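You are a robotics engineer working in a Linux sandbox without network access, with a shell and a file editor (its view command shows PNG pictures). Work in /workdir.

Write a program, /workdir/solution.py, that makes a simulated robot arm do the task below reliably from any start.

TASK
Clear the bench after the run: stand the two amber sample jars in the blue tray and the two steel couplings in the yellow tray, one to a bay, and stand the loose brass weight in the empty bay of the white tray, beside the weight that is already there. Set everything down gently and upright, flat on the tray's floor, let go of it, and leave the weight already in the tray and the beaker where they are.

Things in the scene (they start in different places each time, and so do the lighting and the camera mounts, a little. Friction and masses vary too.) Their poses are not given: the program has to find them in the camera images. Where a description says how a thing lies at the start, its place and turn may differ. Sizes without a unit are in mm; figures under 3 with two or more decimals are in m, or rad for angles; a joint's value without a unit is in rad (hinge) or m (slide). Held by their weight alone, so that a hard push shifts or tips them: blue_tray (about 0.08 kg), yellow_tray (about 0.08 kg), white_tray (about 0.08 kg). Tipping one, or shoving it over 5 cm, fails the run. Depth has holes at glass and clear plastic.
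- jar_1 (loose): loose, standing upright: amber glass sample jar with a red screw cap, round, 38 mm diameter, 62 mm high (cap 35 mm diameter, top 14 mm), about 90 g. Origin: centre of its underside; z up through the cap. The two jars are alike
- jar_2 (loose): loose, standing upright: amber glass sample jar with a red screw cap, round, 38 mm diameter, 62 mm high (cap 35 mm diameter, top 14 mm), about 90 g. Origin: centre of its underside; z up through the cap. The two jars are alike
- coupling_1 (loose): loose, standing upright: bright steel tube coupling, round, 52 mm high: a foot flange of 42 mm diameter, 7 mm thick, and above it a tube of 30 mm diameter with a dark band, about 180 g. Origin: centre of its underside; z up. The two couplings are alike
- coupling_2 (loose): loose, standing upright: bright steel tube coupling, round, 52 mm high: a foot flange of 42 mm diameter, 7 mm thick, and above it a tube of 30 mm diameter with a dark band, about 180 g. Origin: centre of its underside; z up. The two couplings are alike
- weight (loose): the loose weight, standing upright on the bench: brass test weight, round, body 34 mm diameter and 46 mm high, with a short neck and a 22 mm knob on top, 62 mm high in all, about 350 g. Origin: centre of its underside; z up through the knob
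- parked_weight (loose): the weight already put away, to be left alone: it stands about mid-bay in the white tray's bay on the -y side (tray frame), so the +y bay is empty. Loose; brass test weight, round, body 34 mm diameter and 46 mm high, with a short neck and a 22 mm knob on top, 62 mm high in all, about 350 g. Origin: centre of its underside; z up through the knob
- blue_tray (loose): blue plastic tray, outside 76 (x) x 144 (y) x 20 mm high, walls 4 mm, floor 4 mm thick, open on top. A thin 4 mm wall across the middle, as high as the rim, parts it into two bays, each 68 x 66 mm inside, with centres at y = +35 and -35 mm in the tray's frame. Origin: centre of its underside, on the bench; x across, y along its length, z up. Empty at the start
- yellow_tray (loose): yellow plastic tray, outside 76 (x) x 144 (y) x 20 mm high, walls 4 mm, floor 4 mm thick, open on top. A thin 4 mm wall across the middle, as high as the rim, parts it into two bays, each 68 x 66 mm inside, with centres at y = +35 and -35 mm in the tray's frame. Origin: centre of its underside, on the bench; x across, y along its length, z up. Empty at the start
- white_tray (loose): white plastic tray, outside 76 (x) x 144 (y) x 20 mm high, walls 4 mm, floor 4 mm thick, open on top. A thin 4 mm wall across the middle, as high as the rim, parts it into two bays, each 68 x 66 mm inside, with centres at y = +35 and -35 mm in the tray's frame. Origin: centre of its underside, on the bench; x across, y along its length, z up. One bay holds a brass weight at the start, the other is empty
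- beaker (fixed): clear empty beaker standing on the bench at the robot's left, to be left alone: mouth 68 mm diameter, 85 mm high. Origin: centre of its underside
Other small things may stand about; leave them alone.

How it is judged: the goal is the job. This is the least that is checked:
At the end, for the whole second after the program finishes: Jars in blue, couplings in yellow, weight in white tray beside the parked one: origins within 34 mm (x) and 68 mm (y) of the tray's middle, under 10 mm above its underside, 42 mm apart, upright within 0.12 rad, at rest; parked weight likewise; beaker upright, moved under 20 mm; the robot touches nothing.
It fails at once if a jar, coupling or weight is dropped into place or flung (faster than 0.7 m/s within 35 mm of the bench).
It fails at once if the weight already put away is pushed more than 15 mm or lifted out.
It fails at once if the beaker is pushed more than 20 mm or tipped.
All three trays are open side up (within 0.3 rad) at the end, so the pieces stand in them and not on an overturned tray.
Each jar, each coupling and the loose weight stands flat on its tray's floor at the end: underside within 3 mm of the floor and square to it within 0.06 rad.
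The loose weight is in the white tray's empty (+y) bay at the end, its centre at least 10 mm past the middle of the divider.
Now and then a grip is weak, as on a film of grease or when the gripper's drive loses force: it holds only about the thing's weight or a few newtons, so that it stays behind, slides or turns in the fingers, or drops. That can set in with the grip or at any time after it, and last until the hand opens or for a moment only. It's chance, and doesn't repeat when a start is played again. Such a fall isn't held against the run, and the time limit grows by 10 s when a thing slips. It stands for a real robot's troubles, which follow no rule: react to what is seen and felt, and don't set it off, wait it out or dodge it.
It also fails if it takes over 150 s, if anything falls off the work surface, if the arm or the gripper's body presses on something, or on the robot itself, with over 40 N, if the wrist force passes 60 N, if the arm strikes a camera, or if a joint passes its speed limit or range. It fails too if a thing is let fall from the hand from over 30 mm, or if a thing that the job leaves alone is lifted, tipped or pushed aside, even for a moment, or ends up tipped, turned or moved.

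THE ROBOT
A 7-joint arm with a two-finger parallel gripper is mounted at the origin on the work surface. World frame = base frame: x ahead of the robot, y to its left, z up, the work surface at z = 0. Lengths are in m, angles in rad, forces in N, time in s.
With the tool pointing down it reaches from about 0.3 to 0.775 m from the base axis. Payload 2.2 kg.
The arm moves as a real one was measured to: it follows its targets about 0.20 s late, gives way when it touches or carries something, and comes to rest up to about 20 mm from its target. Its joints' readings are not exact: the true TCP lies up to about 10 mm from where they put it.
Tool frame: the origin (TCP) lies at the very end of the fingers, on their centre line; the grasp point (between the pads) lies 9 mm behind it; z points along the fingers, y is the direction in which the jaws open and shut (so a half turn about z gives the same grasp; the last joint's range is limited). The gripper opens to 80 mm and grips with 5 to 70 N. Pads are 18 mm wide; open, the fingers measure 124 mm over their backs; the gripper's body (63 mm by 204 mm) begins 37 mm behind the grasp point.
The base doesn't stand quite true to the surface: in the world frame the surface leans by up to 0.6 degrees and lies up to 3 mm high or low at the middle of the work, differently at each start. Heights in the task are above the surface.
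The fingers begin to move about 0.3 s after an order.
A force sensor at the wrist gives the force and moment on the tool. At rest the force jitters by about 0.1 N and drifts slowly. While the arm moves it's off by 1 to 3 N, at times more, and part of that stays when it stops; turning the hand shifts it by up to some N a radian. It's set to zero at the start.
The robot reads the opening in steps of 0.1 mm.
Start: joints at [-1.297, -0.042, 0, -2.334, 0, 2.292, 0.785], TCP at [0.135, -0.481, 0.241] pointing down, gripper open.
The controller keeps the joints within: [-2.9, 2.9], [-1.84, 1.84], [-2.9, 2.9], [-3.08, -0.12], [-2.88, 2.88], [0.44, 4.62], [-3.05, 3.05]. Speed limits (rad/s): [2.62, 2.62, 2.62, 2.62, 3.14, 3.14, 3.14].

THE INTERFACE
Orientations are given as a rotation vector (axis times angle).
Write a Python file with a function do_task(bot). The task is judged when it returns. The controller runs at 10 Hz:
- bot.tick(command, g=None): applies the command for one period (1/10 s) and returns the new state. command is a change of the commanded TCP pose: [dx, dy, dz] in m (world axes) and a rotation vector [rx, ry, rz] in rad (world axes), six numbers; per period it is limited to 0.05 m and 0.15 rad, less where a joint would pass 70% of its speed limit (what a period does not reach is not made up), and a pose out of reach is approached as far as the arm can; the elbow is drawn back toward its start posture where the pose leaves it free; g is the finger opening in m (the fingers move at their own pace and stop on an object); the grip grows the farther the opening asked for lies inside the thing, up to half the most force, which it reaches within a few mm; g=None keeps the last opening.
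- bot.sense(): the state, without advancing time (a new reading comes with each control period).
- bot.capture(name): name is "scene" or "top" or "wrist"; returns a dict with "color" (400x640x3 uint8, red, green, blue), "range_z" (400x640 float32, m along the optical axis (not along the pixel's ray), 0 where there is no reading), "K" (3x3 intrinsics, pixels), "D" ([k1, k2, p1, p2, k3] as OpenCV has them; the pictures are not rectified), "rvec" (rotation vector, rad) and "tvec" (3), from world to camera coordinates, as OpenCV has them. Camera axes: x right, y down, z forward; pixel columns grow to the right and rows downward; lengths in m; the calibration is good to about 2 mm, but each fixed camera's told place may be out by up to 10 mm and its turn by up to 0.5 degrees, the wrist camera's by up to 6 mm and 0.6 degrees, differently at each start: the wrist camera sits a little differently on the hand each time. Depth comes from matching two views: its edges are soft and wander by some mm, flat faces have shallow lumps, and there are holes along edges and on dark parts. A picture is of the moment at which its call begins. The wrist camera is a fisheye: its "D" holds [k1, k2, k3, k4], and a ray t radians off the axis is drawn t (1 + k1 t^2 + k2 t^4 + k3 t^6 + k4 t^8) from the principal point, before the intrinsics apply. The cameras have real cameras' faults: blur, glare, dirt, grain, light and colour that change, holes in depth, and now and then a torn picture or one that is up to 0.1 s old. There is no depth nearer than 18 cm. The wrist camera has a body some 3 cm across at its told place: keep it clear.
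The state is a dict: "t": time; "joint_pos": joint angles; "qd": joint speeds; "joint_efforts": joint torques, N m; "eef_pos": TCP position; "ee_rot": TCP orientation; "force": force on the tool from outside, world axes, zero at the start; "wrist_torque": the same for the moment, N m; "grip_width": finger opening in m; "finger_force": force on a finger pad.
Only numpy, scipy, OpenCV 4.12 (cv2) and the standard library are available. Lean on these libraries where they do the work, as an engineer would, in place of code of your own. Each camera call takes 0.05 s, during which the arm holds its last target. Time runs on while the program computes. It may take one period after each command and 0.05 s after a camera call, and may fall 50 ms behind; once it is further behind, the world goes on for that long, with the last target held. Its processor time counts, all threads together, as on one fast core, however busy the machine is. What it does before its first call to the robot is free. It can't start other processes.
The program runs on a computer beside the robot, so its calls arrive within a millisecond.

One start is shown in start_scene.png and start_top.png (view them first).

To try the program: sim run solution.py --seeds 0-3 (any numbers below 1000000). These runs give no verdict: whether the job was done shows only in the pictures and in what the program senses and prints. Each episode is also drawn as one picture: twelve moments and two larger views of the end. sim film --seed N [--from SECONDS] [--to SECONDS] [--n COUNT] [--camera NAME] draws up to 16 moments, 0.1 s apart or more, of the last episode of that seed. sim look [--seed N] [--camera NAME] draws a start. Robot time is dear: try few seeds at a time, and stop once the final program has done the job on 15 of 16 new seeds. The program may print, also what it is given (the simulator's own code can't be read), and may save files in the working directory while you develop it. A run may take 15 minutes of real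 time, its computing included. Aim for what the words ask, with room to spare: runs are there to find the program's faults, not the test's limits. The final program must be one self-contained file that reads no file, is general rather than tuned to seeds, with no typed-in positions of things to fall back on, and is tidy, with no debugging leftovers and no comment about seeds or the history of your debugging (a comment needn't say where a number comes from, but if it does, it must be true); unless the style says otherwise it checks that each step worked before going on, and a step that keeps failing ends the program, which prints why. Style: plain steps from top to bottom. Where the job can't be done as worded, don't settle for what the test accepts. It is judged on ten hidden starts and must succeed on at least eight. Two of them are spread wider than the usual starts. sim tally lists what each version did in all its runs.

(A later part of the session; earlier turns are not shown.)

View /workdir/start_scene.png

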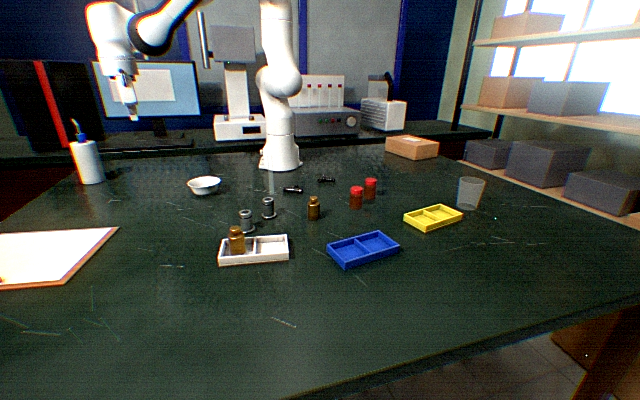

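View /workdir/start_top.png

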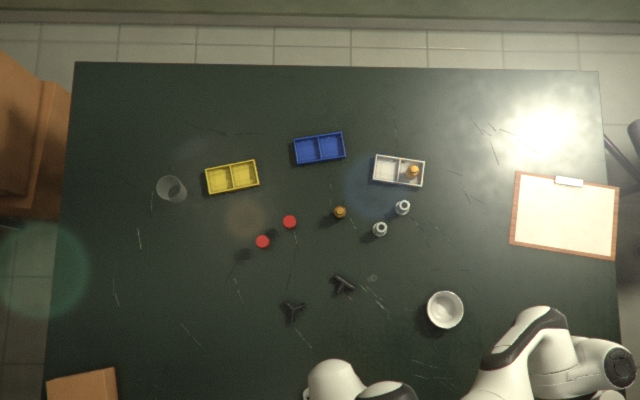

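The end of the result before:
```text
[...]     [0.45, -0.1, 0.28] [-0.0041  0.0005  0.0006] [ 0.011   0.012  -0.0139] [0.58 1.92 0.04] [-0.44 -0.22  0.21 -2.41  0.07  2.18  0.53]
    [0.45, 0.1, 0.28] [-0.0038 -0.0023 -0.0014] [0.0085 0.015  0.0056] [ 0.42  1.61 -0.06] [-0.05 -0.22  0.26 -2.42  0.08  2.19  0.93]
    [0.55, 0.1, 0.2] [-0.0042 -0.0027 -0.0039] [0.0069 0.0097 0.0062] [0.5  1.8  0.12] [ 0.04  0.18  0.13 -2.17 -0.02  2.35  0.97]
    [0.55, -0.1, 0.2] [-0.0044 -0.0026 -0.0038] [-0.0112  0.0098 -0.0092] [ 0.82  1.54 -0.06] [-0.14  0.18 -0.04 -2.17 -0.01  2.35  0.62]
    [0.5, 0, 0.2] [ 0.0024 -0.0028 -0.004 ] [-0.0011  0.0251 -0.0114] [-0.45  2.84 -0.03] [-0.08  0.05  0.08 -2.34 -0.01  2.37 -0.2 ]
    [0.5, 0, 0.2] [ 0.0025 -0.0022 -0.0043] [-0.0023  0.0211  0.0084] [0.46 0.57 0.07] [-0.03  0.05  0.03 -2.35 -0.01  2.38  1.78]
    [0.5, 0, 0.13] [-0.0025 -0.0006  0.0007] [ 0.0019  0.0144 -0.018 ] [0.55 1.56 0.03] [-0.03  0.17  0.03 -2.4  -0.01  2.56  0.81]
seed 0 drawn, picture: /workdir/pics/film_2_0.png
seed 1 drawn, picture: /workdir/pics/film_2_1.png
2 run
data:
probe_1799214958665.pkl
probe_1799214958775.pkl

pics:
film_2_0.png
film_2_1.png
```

```bash
cd /workdir; cat > v.py <<'E'
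import pickle,glob,cv2,numpy as np
from scipy.spatial.transform import Rotation as R
np.set_printoptions(precision=4,suppress=True)
for k,f in enumerate(sorted(glob.glob('data/probe*'))):
    o=pickle.load(open(f,'rb'))
    rows=[]
    for st,w,t,s in o['views']:
        Rc=R.from_rotvec(w['rvec']).inv(); pc=-Rc.apply(w['tvec']); Re=R.from_rotvec(st['ee_rot'])
        print(Re.inv().apply(pc-st['eef_pos']),(Re.inv()*Rc).as_matrix().ravel())
        d=cv2.applyColorMap(np.clip((w['range_z']-.15)/.4*255,0,255).astype('u1'),cv2.COLORMAP_TURBO)
        rows.append(np.hstack([w['color'][...,::-1],d]))
    cv2.imwrite(f'pics/w{k}.png',np.vstack([rows[i] for i in (1,2,4,7)]))
E
python3 v.py
```

View /workdir/pics/w0.png

View /workdir/pics/w1.png

View /workdir/pics/film_2_1.png

```text
[ 0.0733 -0.0198 -0.0922] [ 0.0002 -0.9405 -0.3399  1.      0.0006 -0.0011  0.0012 -0.3399  0.9405]
[ 0.0733 -0.0198 -0.0922] [ 0.0002 -0.9405 -0.3399  1.      0.0006 -0.0011  0.0012 -0.3398  0.9405]
[ 0.0733 -0.0198 -0.0922] [ 0.0002 -0.9405 -0.3398  1.      0.0006 -0.0011  0.0012 -0.3398  0.9405]
[ 0.0733 -0.0198 -0.0922] [ 0.0001 -0.9405 -0.3399  1.      0.0006 -0.0013  0.0015 -0.3399  0.9405]
[ 0.0733 -0.0198 -0.0922] [ 0.0002 -0.9405 -0.3398  1.      0.0006 -0.0011  0.0012 -0.3398  0.9405]
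[ 0.0733 -0.0198 -0.0922] [ 0.0002 -0.9405 -0.3399  1.      0.0006 -0.0011  0.0012 -0.3399  0.9405]
[ 0.0733 -0.0198 -0.0922] [ 0.0002 -0.9405 -0.3399  1.      0.0006 -0.0011  0.0012 -0.3399  0.9405]
[ 0.0733 -0.0198 -0.0922] [ 0.0002 -0.9405 -0.3398  1.      0.0006 -0.0011  0.0012 -0.3398  0.9405]
[ 0.0733 -0.0198 -0.0922] [ 0.0002 -0.9405 -0.3399  1.      0.0006 -0.0011  0.0012 -0.3399  0.9405]
[ 0.0733 -0.0198 -0.0922] [ 0.0001 -0.9404 -0.34    1.      0.0003 -0.0006  0.0006 -0.34    0.9404]
[ 0.0733 -0.0198 -0.0922] [ 0.0002 -0.9405 -0.3398  1.      0.0006 -0.0011  0.0012 -0.3398  0.9405]
[ 0.0733 -0.0198 -0.0922] [ 0.0001 -0.9405 -0.3399  1.      0.0007 -0.0016  0.0017 -0.3399  0.9405]
[ 0.0733 -0.0197 -0.0922] [ 0.0001 -0.9405 -0.3399  1.      0.0005 -0.0011  0.0012 -0.3399  0.9405]
[ 0.0733 -0.0198 -0.0922] [ 0.0002 -0.9405 -0.3398  1.      0.0006 -0.0011  0.0012 -0.3398  0.9405]
[ 0.0733 -0.0198 -0.0922] [ 0.0002 -0.9405 -0.3399  1.      0.0006 -0.001   0.0012 -0.3399  0.9405]
[ 0.0733 -0.0198 -0.0922] [ 0.0002 -0.9405 -0.3399  1.      0.0006 -0.0011  0.0012 -0.3399  0.9405]
```

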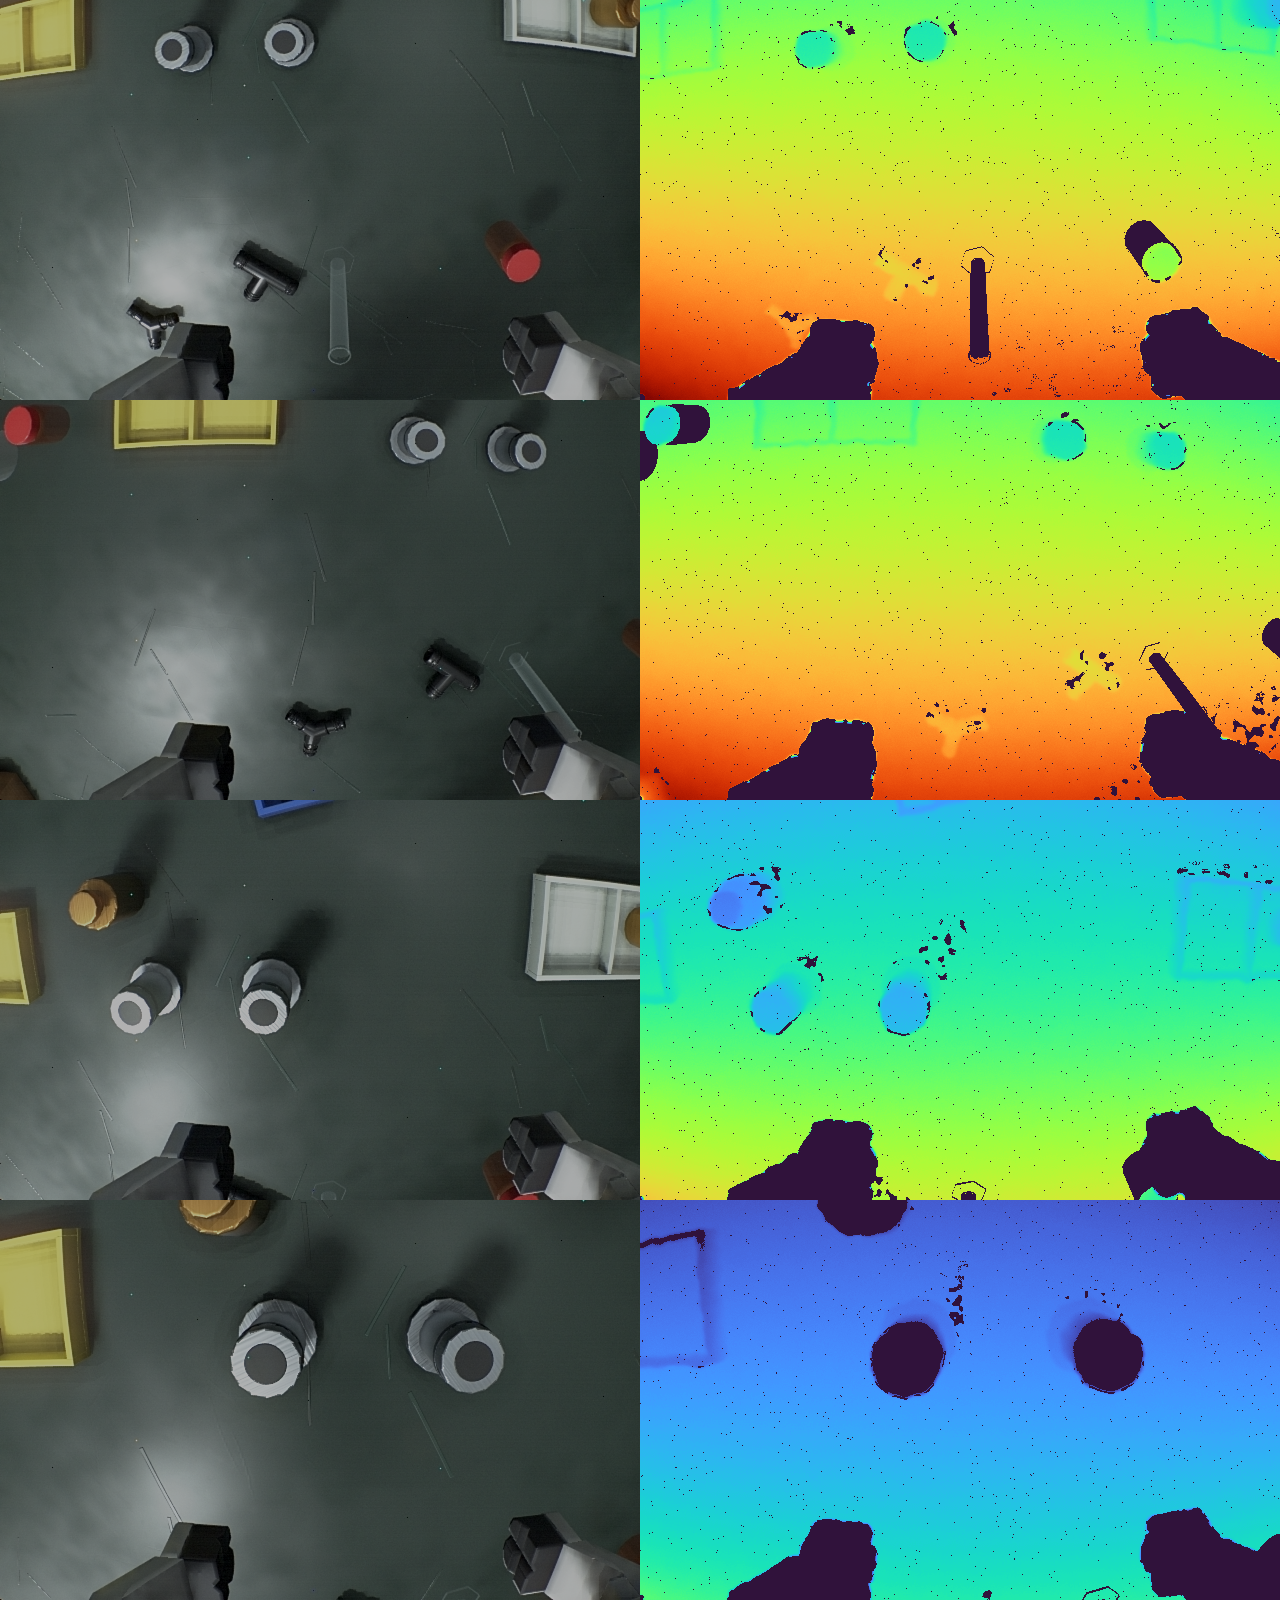

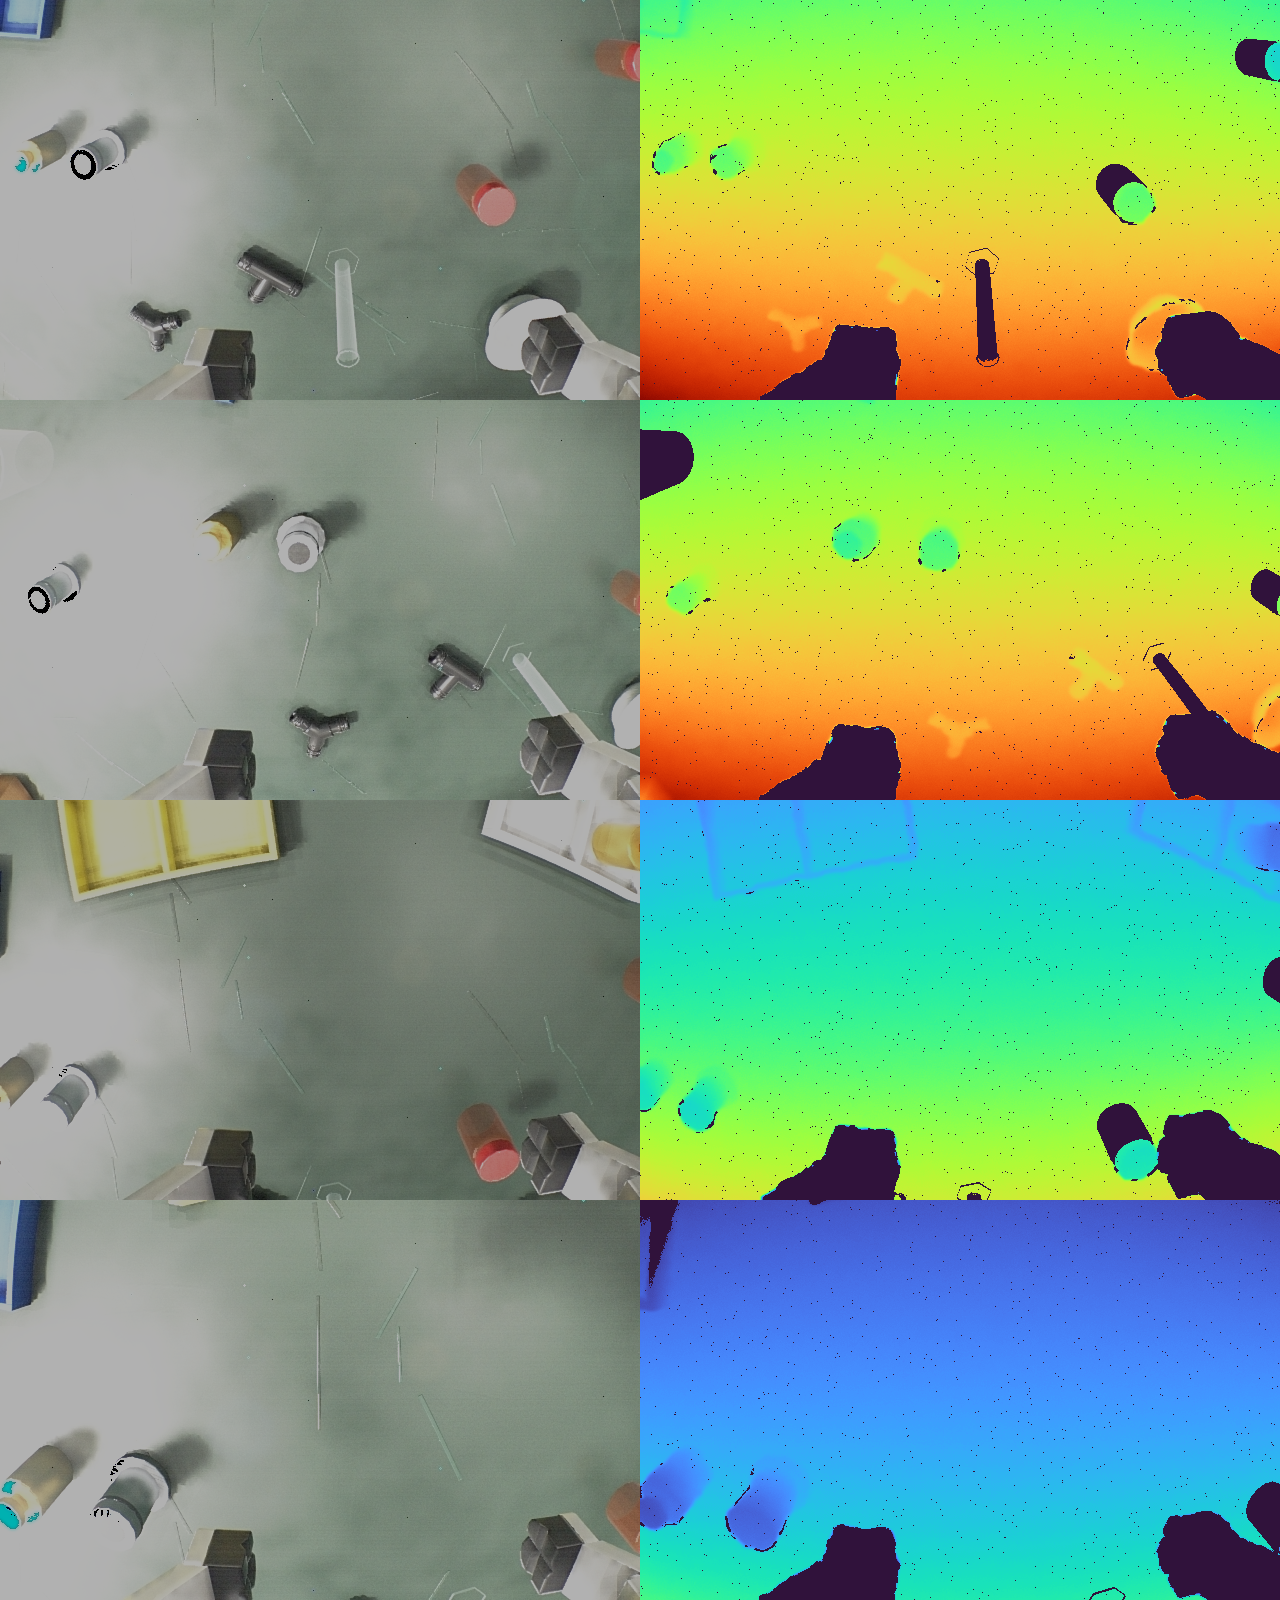

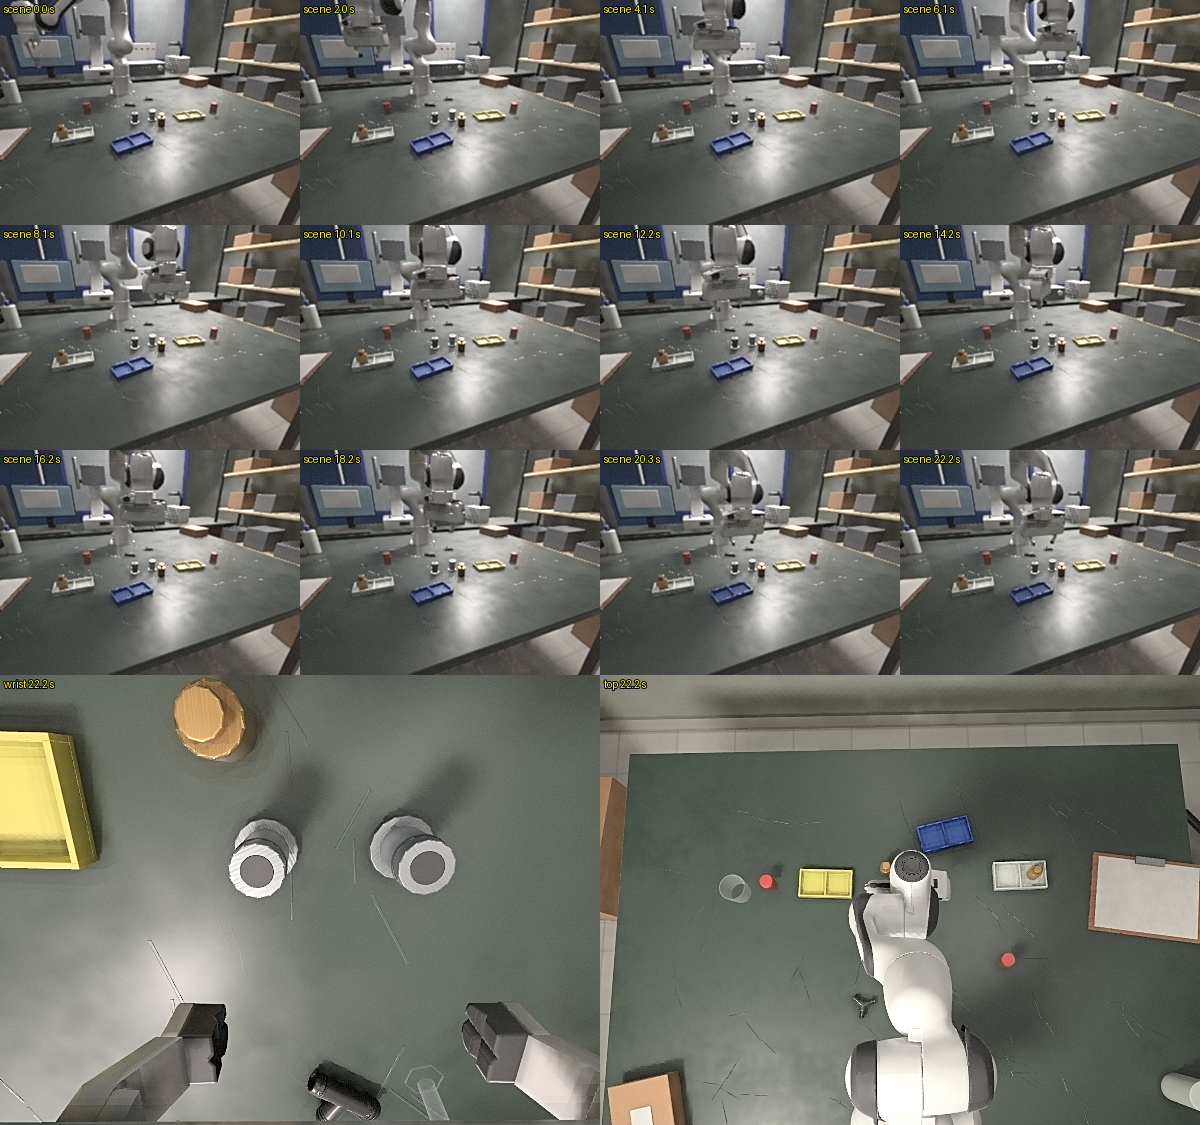

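```bash
cd /workdir; cat > lib.py <<'E'
import pickle,glob,cv2,numpy as np
from scipy.spatial.transform import Rotation as R
np.set_printoptions(precision=4,suppress=True,linewidth=160)
def rays(c):
    uv=np.mgrid[:400,:640][::-1].reshape(2,-1).T.astype('f8')[:,None]
    f=cv2.fisheye.undistortPoints if len(c['D'])==4 else cv2.undistortPoints
    xy=f(np.ascontiguousarray(uv),c['K'],np.asarray(c['D'])).reshape(400,640,2)
    return np.dstack([xy,np.ones((400,640))])
def cloud(c):
    return (rays(c)*c['range_z'][...,None]-c['tvec'])@R.from_rotvec(c['rvec']).as_matrix()
def plane(P,ok):
    p=P[ok&(abs(P[...,2])<.03)]; k=np.ones(len(p),bool)
    A=np.c_[p[:,0]-.5,p[:,1],np.ones(len(p))]
    for i in range(5):
        co=np.linalg.lstsq(A[k],p[k,2],rcond=None)[0]; r=p[:,2]-A@co; k=abs(r)<2.5*r[k].std()
    return co,r[k].std()
E
cat > v2.py <<'E'
from lib import *
rows=[]
for k,f in enumerate(sorted(glob.glob('data/probe*'))):
    o=pickle.load(open(f,'rb'))
    for c in [o['top'][0],o['scene'][0]]+[v[1] for v in o['views']]:
        P=cloud(c); ok=(c['range_z']>0)
        co,sd=plane(P,ok&(abs(P[...,0]-.5)<.3)&(abs(P[...,1])<.45)); print(co,sd)
        h=P[...,2]-co[0]*(P[...,0]-.5)-co[1]*P[...,1]-co[2]
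        d=cv2.applyColorMap(np.clip((h+.01)/.08*255,0,255).astype('u1'),cv2.COLORMAP_TURBO); d[~ok]=0
        rows.append(np.hstack([c['color'][...,::-1],d]))
cv2.imwrite('pics/a.png',np.vstack([rows[i] for i in (0,1,10,6)]))
E
python3 v2.py; for s in 2 3 4 5 6 7 8 9 10 11 12 13; do sim look --seed $s --camera top; done
```

View /workdir/pics/a.png

```text
[-0.0103  0.0065 -0.0001] 0.004201191544410072
[-0.0073  0.0042 -0.0041] 0.0013881935740897178
[ 0.0022 -0.0207  0.0025] 0.0007969017232464321
[ 0.0099 -0.0138  0.0066] 0.0007786427933490663
[ 0.015  -0.0032  0.0084] 0.000777757593280816
[ 0.0156 -0.0025  0.0057] 0.000687661690145743
[ 0.0117 -0.0119  0.0045] 0.0006849237280102359
[ 0.0122 -0.0117  0.0063] 0.00068657804655227
[ 0.0187 -0.0054  0.0061] 0.0006841253750615774
[ 0.014  -0.0049  0.0059] 0.0006190098552731341
[-0.002   0.0074 -0.0018] 0.004123696327055755
[-0.0068  0.0118  0.0123] 0.0014337829197137676
[ 0.0141 -0.0101  0.0063] 0.0008057695819366794
[ 0.0186 -0.0017  0.009 ] 0.0007825051661029536
[0.0235 0.0088 0.0097] 0.000777504763678079
[0.0273 0.0102 0.0073] 0.0008267459387236557
[0.0207 0.0001 0.0074] 0.0006836899403538963
[ 0.0157 -0.0017  0.0084] 0.0006831016514472483
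[0.0323 0.0034 0.0085] 0.000695700716551315
[0.0227 0.007  0.0084] 0.0006208613959848939
picture: /workdir/pics/look_1.png
picture: /workdir/pics/look_2.png
picture: /workdir/pics/look_3.png
picture: /workdir/pics/look_4.png
picture: /workdir/pics/look_5.png
picture: /workdir/pics/look_6.png
picture: /workdir/pics/look_7.png
picture: /workdir/pics/look_8.png
picture: /workdir/pics/look_9.png
picture: /workdir/pics/look_10.png
picture: /workdir/pics/look_11.png
picture: /workdir/pics/look_12.png
```

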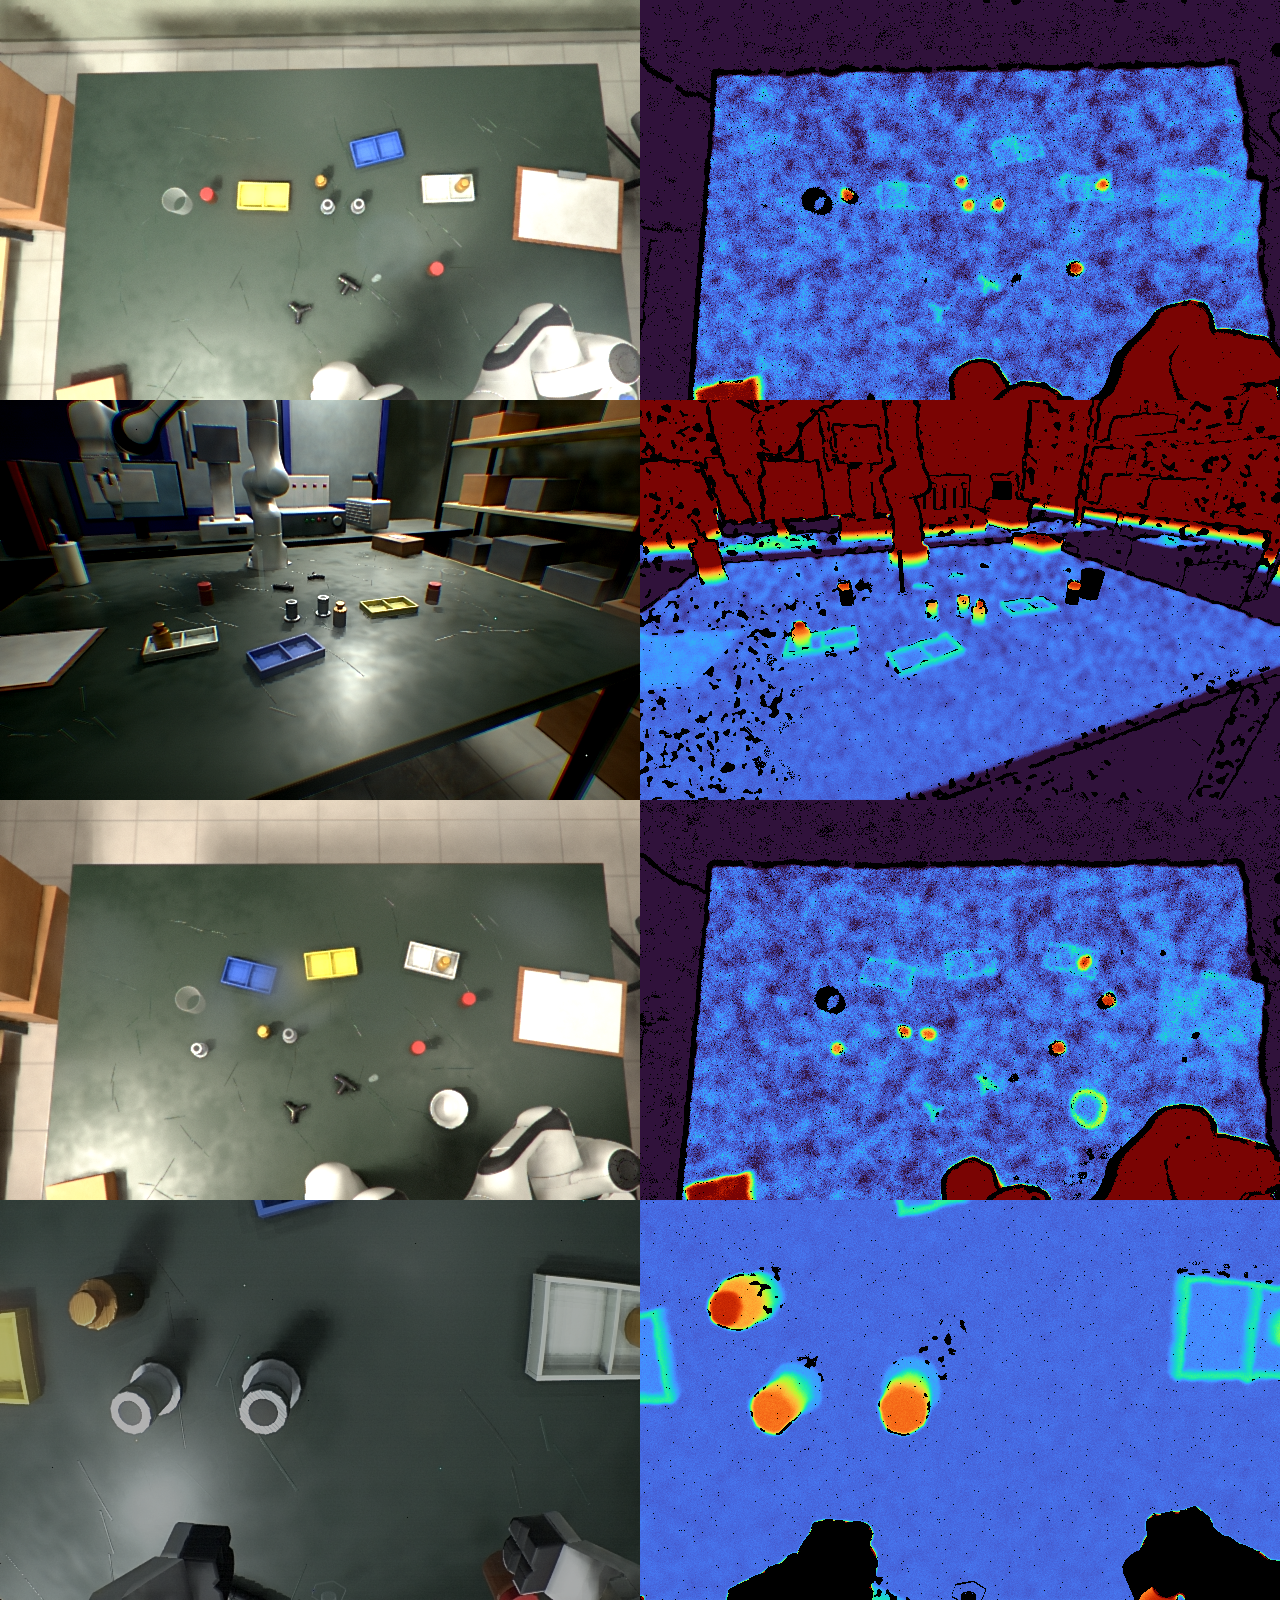

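```bash
cd /workdir; python3 -c "
import cv2,numpy as np
I=[cv2.imread(f'pics/look_{i}.png') for i in range(1,13)];print(I[0].shape)
I=[i[60:380,80:600] for i in I]
cv2.imwrite('pics/a.png',np.vstack([np.hstack(I[i:i+3]) for i in range(0,12,3)]))"
cat > v3.py <<'E'
from lib import *
o=pickle.load(open(sorted(glob.glob('data/probe*'))[0],'rb'))
for p,s in o['log'][-75:]: print(round(s['t'],2),p,(s['eef_pos']-p)*1000,s['force'],s['wrist_torque'])
for n in ('top','scene','wrist'):
    a,b=o[n][0]['range_z'],o[n][2]['range_z'];k=(a>0)&(b>0);k[:100]=0;k[300:]=0;print(n,np.median(abs(a-b)[k]))
E
python3 v3.py
```

View /workdir/pics/a.png

```text
(400, 640, 3)
13.0 [ 0.5 -0.   0.2] [ 4.5686 -4.7666 -4.1574] [-0.5684  2.0749  0.6636] [ 0.0864 -0.0038  0.0379]
13.1 [ 0.5 -0.   0.2] [ 3.1507 -3.6457 -3.942 ] [-0.6648  3.1375  0.1016] [ 0.0683 -0.0062  0.0431]
13.2 [ 0.5 -0.   0.2] [ 2.5889 -3.5679 -3.8771] [-0.6476  2.4955  0.2884] [ 0.0435 -0.0179  0.0482]
13.3 [ 0.5 -0.   0.2] [ 2.458  -3.5512 -3.9472] [-0.2906  2.8651  0.2335] [ 0.0373 -0.0177  0.0374]
13.4 [ 0.5 -0.   0.2] [ 2.4126 -3.5333 -4.0099] [-0.307   2.4924  0.2531] [ 0.0356 -0.0119  0.0298]
13.5 [ 0.5 -0.   0.2] [ 2.4031 -3.3219 -4.0218] [-0.3891  2.6938  0.3014] [ 0.0497 -0.037   0.04  ]
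13.6 [ 0.5 -0.   0.2] [ 2.4122 -2.9994 -4.0174] [-0.2784  2.5169  0.1696] [ 0.0527 -0.0103  0.0301]
13.7 [ 0.5 -0.   0.2] [ 2.413  -2.7734 -4.0256] [-0.3048  2.6399 -0.1061] [ 0.0226 -0.022   0.0311]
13.8 [ 0.5 -0.   0.2] [ 2.412  -2.7249 -4.0348] [-0.2424  2.729  -0.0106] [ 0.0406 -0.0158  0.0291]
13.9 [ 0.5 -0.   0.2] [ 2.4074 -2.7633 -4.0462] [-0.2628  2.8039 -0.0395] [ 0.0432 -0.0071  0.0238]
14.0 [ 0.5 -0.   0.2] [ 2.4124 -2.8015 -4.0347] [-0.2358  2.7269 -0.0232] [ 0.0408 -0.0241  0.0249]
14.1 [ 0.5 -0.   0.2] [ 2.4158 -2.8308 -4.0414] [-0.4548  2.8409 -0.0299] [ 0.0436 -0.0242  0.04  ]
14.35 [ 0.5 -0.   0.2] [ 2.4161 -2.8109 -4.0471] [-0.3277  2.7115  0.0007] [ 0.0497 -0.0049  0.0365]
14.45 [ 0.5 -0.   0.2] [ 2.4249 -2.9531 -4.0472] [-0.6814  2.9368 -0.158 ] [ 0.0584 -0.0179  0.0491]
14.55 [ 0.5 -0.   0.2] [ 2.442  -3.4575 -4.0489] [-0.5123  2.9686 -0.1338] [ 0.0459 -0.0147  0.058 ]
14.65 [ 0.5 -0.   0.2] [ 2.4517 -4.1892 -4.0717] [-0.328   2.4154  0.1987] [ 0.0407 -0.0316  0.0455]
14.75 [ 0.5 -0.   0.2] [ 2.4845 -4.6828 -4.0919] [-0.0182  2.4196 -0.3358] [ 0.049  -0.0125  0.0379]
14.85 [ 0.5 -0.   0.2] [ 2.5231 -4.7207 -4.1257] [-0.2483  2.8075  0.7505] [ 0.0287 -0.0203  0.064 ]
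14.95 [ 0.5 -0.   0.2] [ 2.5481 -4.5166 -4.1896] [-0.5902  2.0558 -0.337 ] [ 0.0526 -0.0032  0.0408]
15.05 [ 0.5 -0.   0.2] [ 2.5948 -4.2893 -4.2442] [-0.1728  2.7653  0.195 ] [ 0.0393 -0.0058  0.0533]
15.15 [ 0.5 -0.   0.2] [ 2.6042 -4.1224 -4.2947] [-0.1507  1.8589 -0.2074] [ 0.051  -0.0149  0.0397]
15.25 [ 0.5 -0.   0.2] [ 2.6153 -4.0068 -4.311 ] [ 0.0013  2.3752 -0.3447] [ 0.0521 -0.0168  0.0389]
15.35 [ 0.5 -0.   0.2] [ 2.599  -3.9107 -4.3247] [0.8414 1.7426 0.1644] [ 0.0574 -0.0206  0.0427]
15.45 [ 0.5 -0.   0.2] [ 2.5764 -3.7803 -4.3289] [-0.2203  1.9437  0.1947] [ 0.0458 -0.0227  0.0252]
15.55 [ 0.5 -0.   0.2] [ 2.5399 -3.614  -4.3253] [-0.1024  2.2618  0.0963] [ 0.0467 -0.0261  0.0445]
15.65 [ 0.5 -0.   0.2] [ 2.5128 -3.4336 -4.3168] [ 0.0356  2.0992 -0.2662] [ 0.0563 -0.0235  0.0304]
15.75 [ 0.5 -0.   0.2] [ 2.4808 -3.2498 -4.3208] [ 0.5875  2.6039 -1.0727] [ 0.0631 -0.0388  0.0166]
15.85 [ 0.5 -0.   0.2] [ 2.4668 -3.0644 -4.3296] [0.3584 1.4925 0.2885] [ 0.0602 -0.0368  0.0327]
15.95 [ 0.5 -0.   0.2] [ 2.4722 -2.8962 -4.324 ] [1.0009 0.9234 0.1969] [ 0.0533 -0.041   0.0081]
16.05 [ 0.5 -0.   0.2] [ 2.4678 -2.7374 -4.3366] [ 0.4469  0.9778 -0.5981] [ 0.0634 -0.0385  0.0317]
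16.15 [ 0.5 -0.   0.2] [ 2.4675 -2.5757 -4.3286] [ 0.3654  1.1685 -0.0896] [ 0.063  -0.0367  0.0088]
16.25 [ 0.5 -0.   0.2] [ 2.4667 -2.4455 -4.3351] [ 0.4565  1.4037 -0.6272] [ 0.0584 -0.0541  0.0225]
16.35 [ 0.5 -0.   0.2] [ 2.469  -2.3421 -4.336 ] [0.1319 0.4564 0.0206] [ 0.0581 -0.0534  0.0063]
16.45 [ 0.5 -0.   0.2] [ 2.4632 -2.2543 -4.3426] [ 0.7723  1.0875 -0.2657] [ 0.0559 -0.0568 -0.0036]
16.55 [ 0.5 -0.   0.2] [ 2.4634 -2.1751 -4.3422] [ 0.4101  0.4575 -0.3448] [ 0.0555 -0.0543  0.0113]
16.65 [ 0.5 -0.   0.2] [ 2.468  -2.1142 -4.343 ] [0.4277 0.4084 0.1101] [ 0.0478 -0.0614 -0.0085]
16.75 [ 0.5 -0.   0.2] [ 2.4701 -2.0845 -4.3374] [0.2074 0.7011 0.281 ] [ 0.0519 -0.0569  0.0113]
16.85 [ 0.5 -0.   0.2] [ 2.4668 -2.0607 -4.3401] [ 0.7497  0.6237 -0.3482] [ 0.0535 -0.0581  0.0063]
16.95 [ 0.5 -0.   0.2] [ 2.4625 -2.0603 -4.3491] [0.2975 0.3179 0.338 ] [ 0.0726 -0.064   0.0158]
17.05 [ 0.5 -0.   0.2] [ 2.47   -2.066  -4.3386] [0.4943 0.357  0.0817] [ 0.0541 -0.0574  0.0027]
17.15 [ 0.5 -0.   0.2] [ 2.4731 -2.1378 -4.3336] [ 0.5657  0.6326 -0.007 ] [ 0.0495 -0.0655  0.0182]
17.25 [ 0.5 -0.   0.2] [ 2.457  -2.1869 -4.3578] [ 0.4571  0.5805 -0.0582] [ 0.0588 -0.0649  0.0057]
17.35 [ 0.5 -0.   0.2] [ 2.4693 -2.2278 -4.3411] [ 0.4258  0.5117 -0.1494] [ 0.0537 -0.0691  0.0165]
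17.45 [ 0.5 -0.   0.2] [ 2.4759 -2.2404 -4.3427] [0.4227 0.6164 0.1251] [ 0.0601 -0.0568  0.0146]
17.55 [ 0.5 -0.   0.2] [ 2.4616 -2.2332 -4.3501] [0.4337 0.5028 0.0005] [ 0.0605 -0.0653 -0.0045]
17.65 [ 0.5 -0.   0.2] [ 2.469  -2.231  -4.3411] [ 0.4285  0.4887 -0.0466] [ 0.0586 -0.0752  0.0216]
17.75 [ 0.5 -0.   0.2] [ 2.4653 -2.2345 -4.3442] [0.6015 0.4416 0.0775] [ 0.0586 -0.0651 -0.0015]
17.85 [ 0.5 -0.   0.2] [ 2.4685 -2.2283 -4.3425] [0.5253 0.5782 0.0517] [ 0.0519 -0.067   0.0244]
17.95 [ 0.5 -0.   0.2] [ 2.4628 -2.2332 -4.3474] [0.4333 0.6187 0.0512] [ 0.0608 -0.0617  0.0034]
18.05 [ 0.5 -0.   0.2] [ 2.4664 -2.2349 -4.3466] [0.4628 0.5728 0.0747] [ 0.0613 -0.0644  0.0103]
18.3 [ 0.5   -0.     0.199] [ 2.4729 -2.2302 -3.3212] [0.5196 0.5565 0.0036] [ 0.0518 -0.076  -0.0142]
18.4 [ 0.5   -0.     0.196] [ 2.3947 -2.0221 -0.4029] [0.7251 0.307  0.081 ] [ 0.0587 -0.0734 -0.0025]
18.5 [ 0.5    -0.      0.1912] [ 1.8433 -1.3144  3.8211] [0.1467 0.6045 0.5623] [ 0.0536 -0.0533 -0.004 ]
18.6 [ 0.5    -0.      0.1849] [ 0.9497 -0.6849  8.6539] [0.3245 0.6051 0.2738] [ 0.0782 -0.0791 -0.0124]
18.7 [ 0.5    -0.      0.1774] [-0.3566 -0.5357 13.3985] [ 0.6878 -0.0083  0.7186] [ 0.0396 -0.0577 -0.0006]
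18.8 [ 0.5    -0.      0.1692] [-1.5306 -0.4855 16.9115] [0.8401 0.9739 0.7861] [ 0.0665 -0.0469 -0.0107]
18.9 [ 0.5    -0.      0.1608] [-2.3469 -0.4266 18.5837] [0.6497 0.1288 1.126 ] [ 0.0717 -0.0402  0.0294]
19.0 [ 0.5    -0.      0.1526] [-2.8231 -0.3264 18.6007] [ 0.12    1.5082 -0.605 ] [ 0.0586 -0.0372  0.0096]
19.1 [ 0.5    -0.      0.1451] [-3.0656 -0.232  17.3388] [ 0.4916  1.5362 -0.4215] [ 0.0761 -0.0353  0.0423]
19.2 [ 0.5    -0.      0.1388] [-3.1439 -0.124  15.1599] [ 0.1167  0.737  -0.0465] [ 0.0587 -0.0469  0.0404]
19.3 [ 0.5   -0.     0.134] [-3.0921 -0.047  12.2913] [ 0.6447  1.1045 -0.8778] [ 0.07   -0.0265  0.0383]
19.4 [ 0.5   -0.     0.131] [-2.954  -0.1481  8.9047] [ 1.1863  0.5673 -0.3174] [ 0.0637 -0.0369  0.0454]
19.5 [0.5  0.   0.13] [-2.7664 -0.3266  5.1023] [0.6372 2.0088 0.21  ] [ 0.0672 -0.0362  0.0419]
19.6 [0.5  0.   0.13] [-2.6919 -0.5082  2.0396] [0.3878 1.5049 0.2404] [ 0.0579 -0.0347  0.0401]
19.7 [0.5  0.   0.13] [-2.6644 -0.5651  0.7381] [-0.0024  1.273   0.2429] [ 0.0595 -0.033   0.0372]
19.8 [0.5  0.   0.13] [-2.5787 -0.5598  0.6366] [0.8226 1.34   0.0531] [ 0.0673 -0.0369  0.0308]
19.9 [0.5  0.   0.13] [-2.5273 -0.5539  0.6549] [ 0.4857  1.5792 -0.1846] [ 0.0628 -0.0233  0.0225]
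20.0 [0.5  0.   0.13] [-2.4991 -0.5617  0.6686] [ 0.5191  1.6432 -0.0227] [ 0.0774 -0.0343  0.0339]
20.1 [0.5  0.   0.13] [-2.4985 -0.5567  0.6602] [ 0.4621  1.595  -0.2372] [ 0.0572 -0.0329  0.0282]
20.2 [0.5  0.   0.13] [-2.4879 -0.5591  0.6712] [0.4827 1.667  0.1079] [ 0.0569 -0.0324  0.0241]
20.3 [0.5  0.   0.13] [-2.4926 -0.5502  0.6671] [ 0.4466  1.5772 -0.2008] [ 0.051  -0.0159  0.0172]
20.4 [0.5  0.   0.13] [-2.4979 -0.5527  0.658 ] [ 0.4179  1.4707 -0.1006] [ 0.0591 -0.0123  0.0255]
20.5 [0.5  0.   0.13] [-2.4919 -0.5544  0.67  ] [ 0.5227  1.6056 -0.1459] [ 0.0584 -0.0227  0.0345]
20.6 [0.5  0.   0.13] [-2.4949 -0.5592  0.6616] [ 0.4363  1.6541 -0.1057] [ 0.0642 -0.0451  0.0308]
20.7 [0.5  0.   0.13] [-2.4945 -0.5557  0.6623] [0.5525 1.5616 0.0291] [ 0.0734 -0.0249  0.0319]
top 0.0038226247
scene 0.0024749637
wrist 0.00073233247
```

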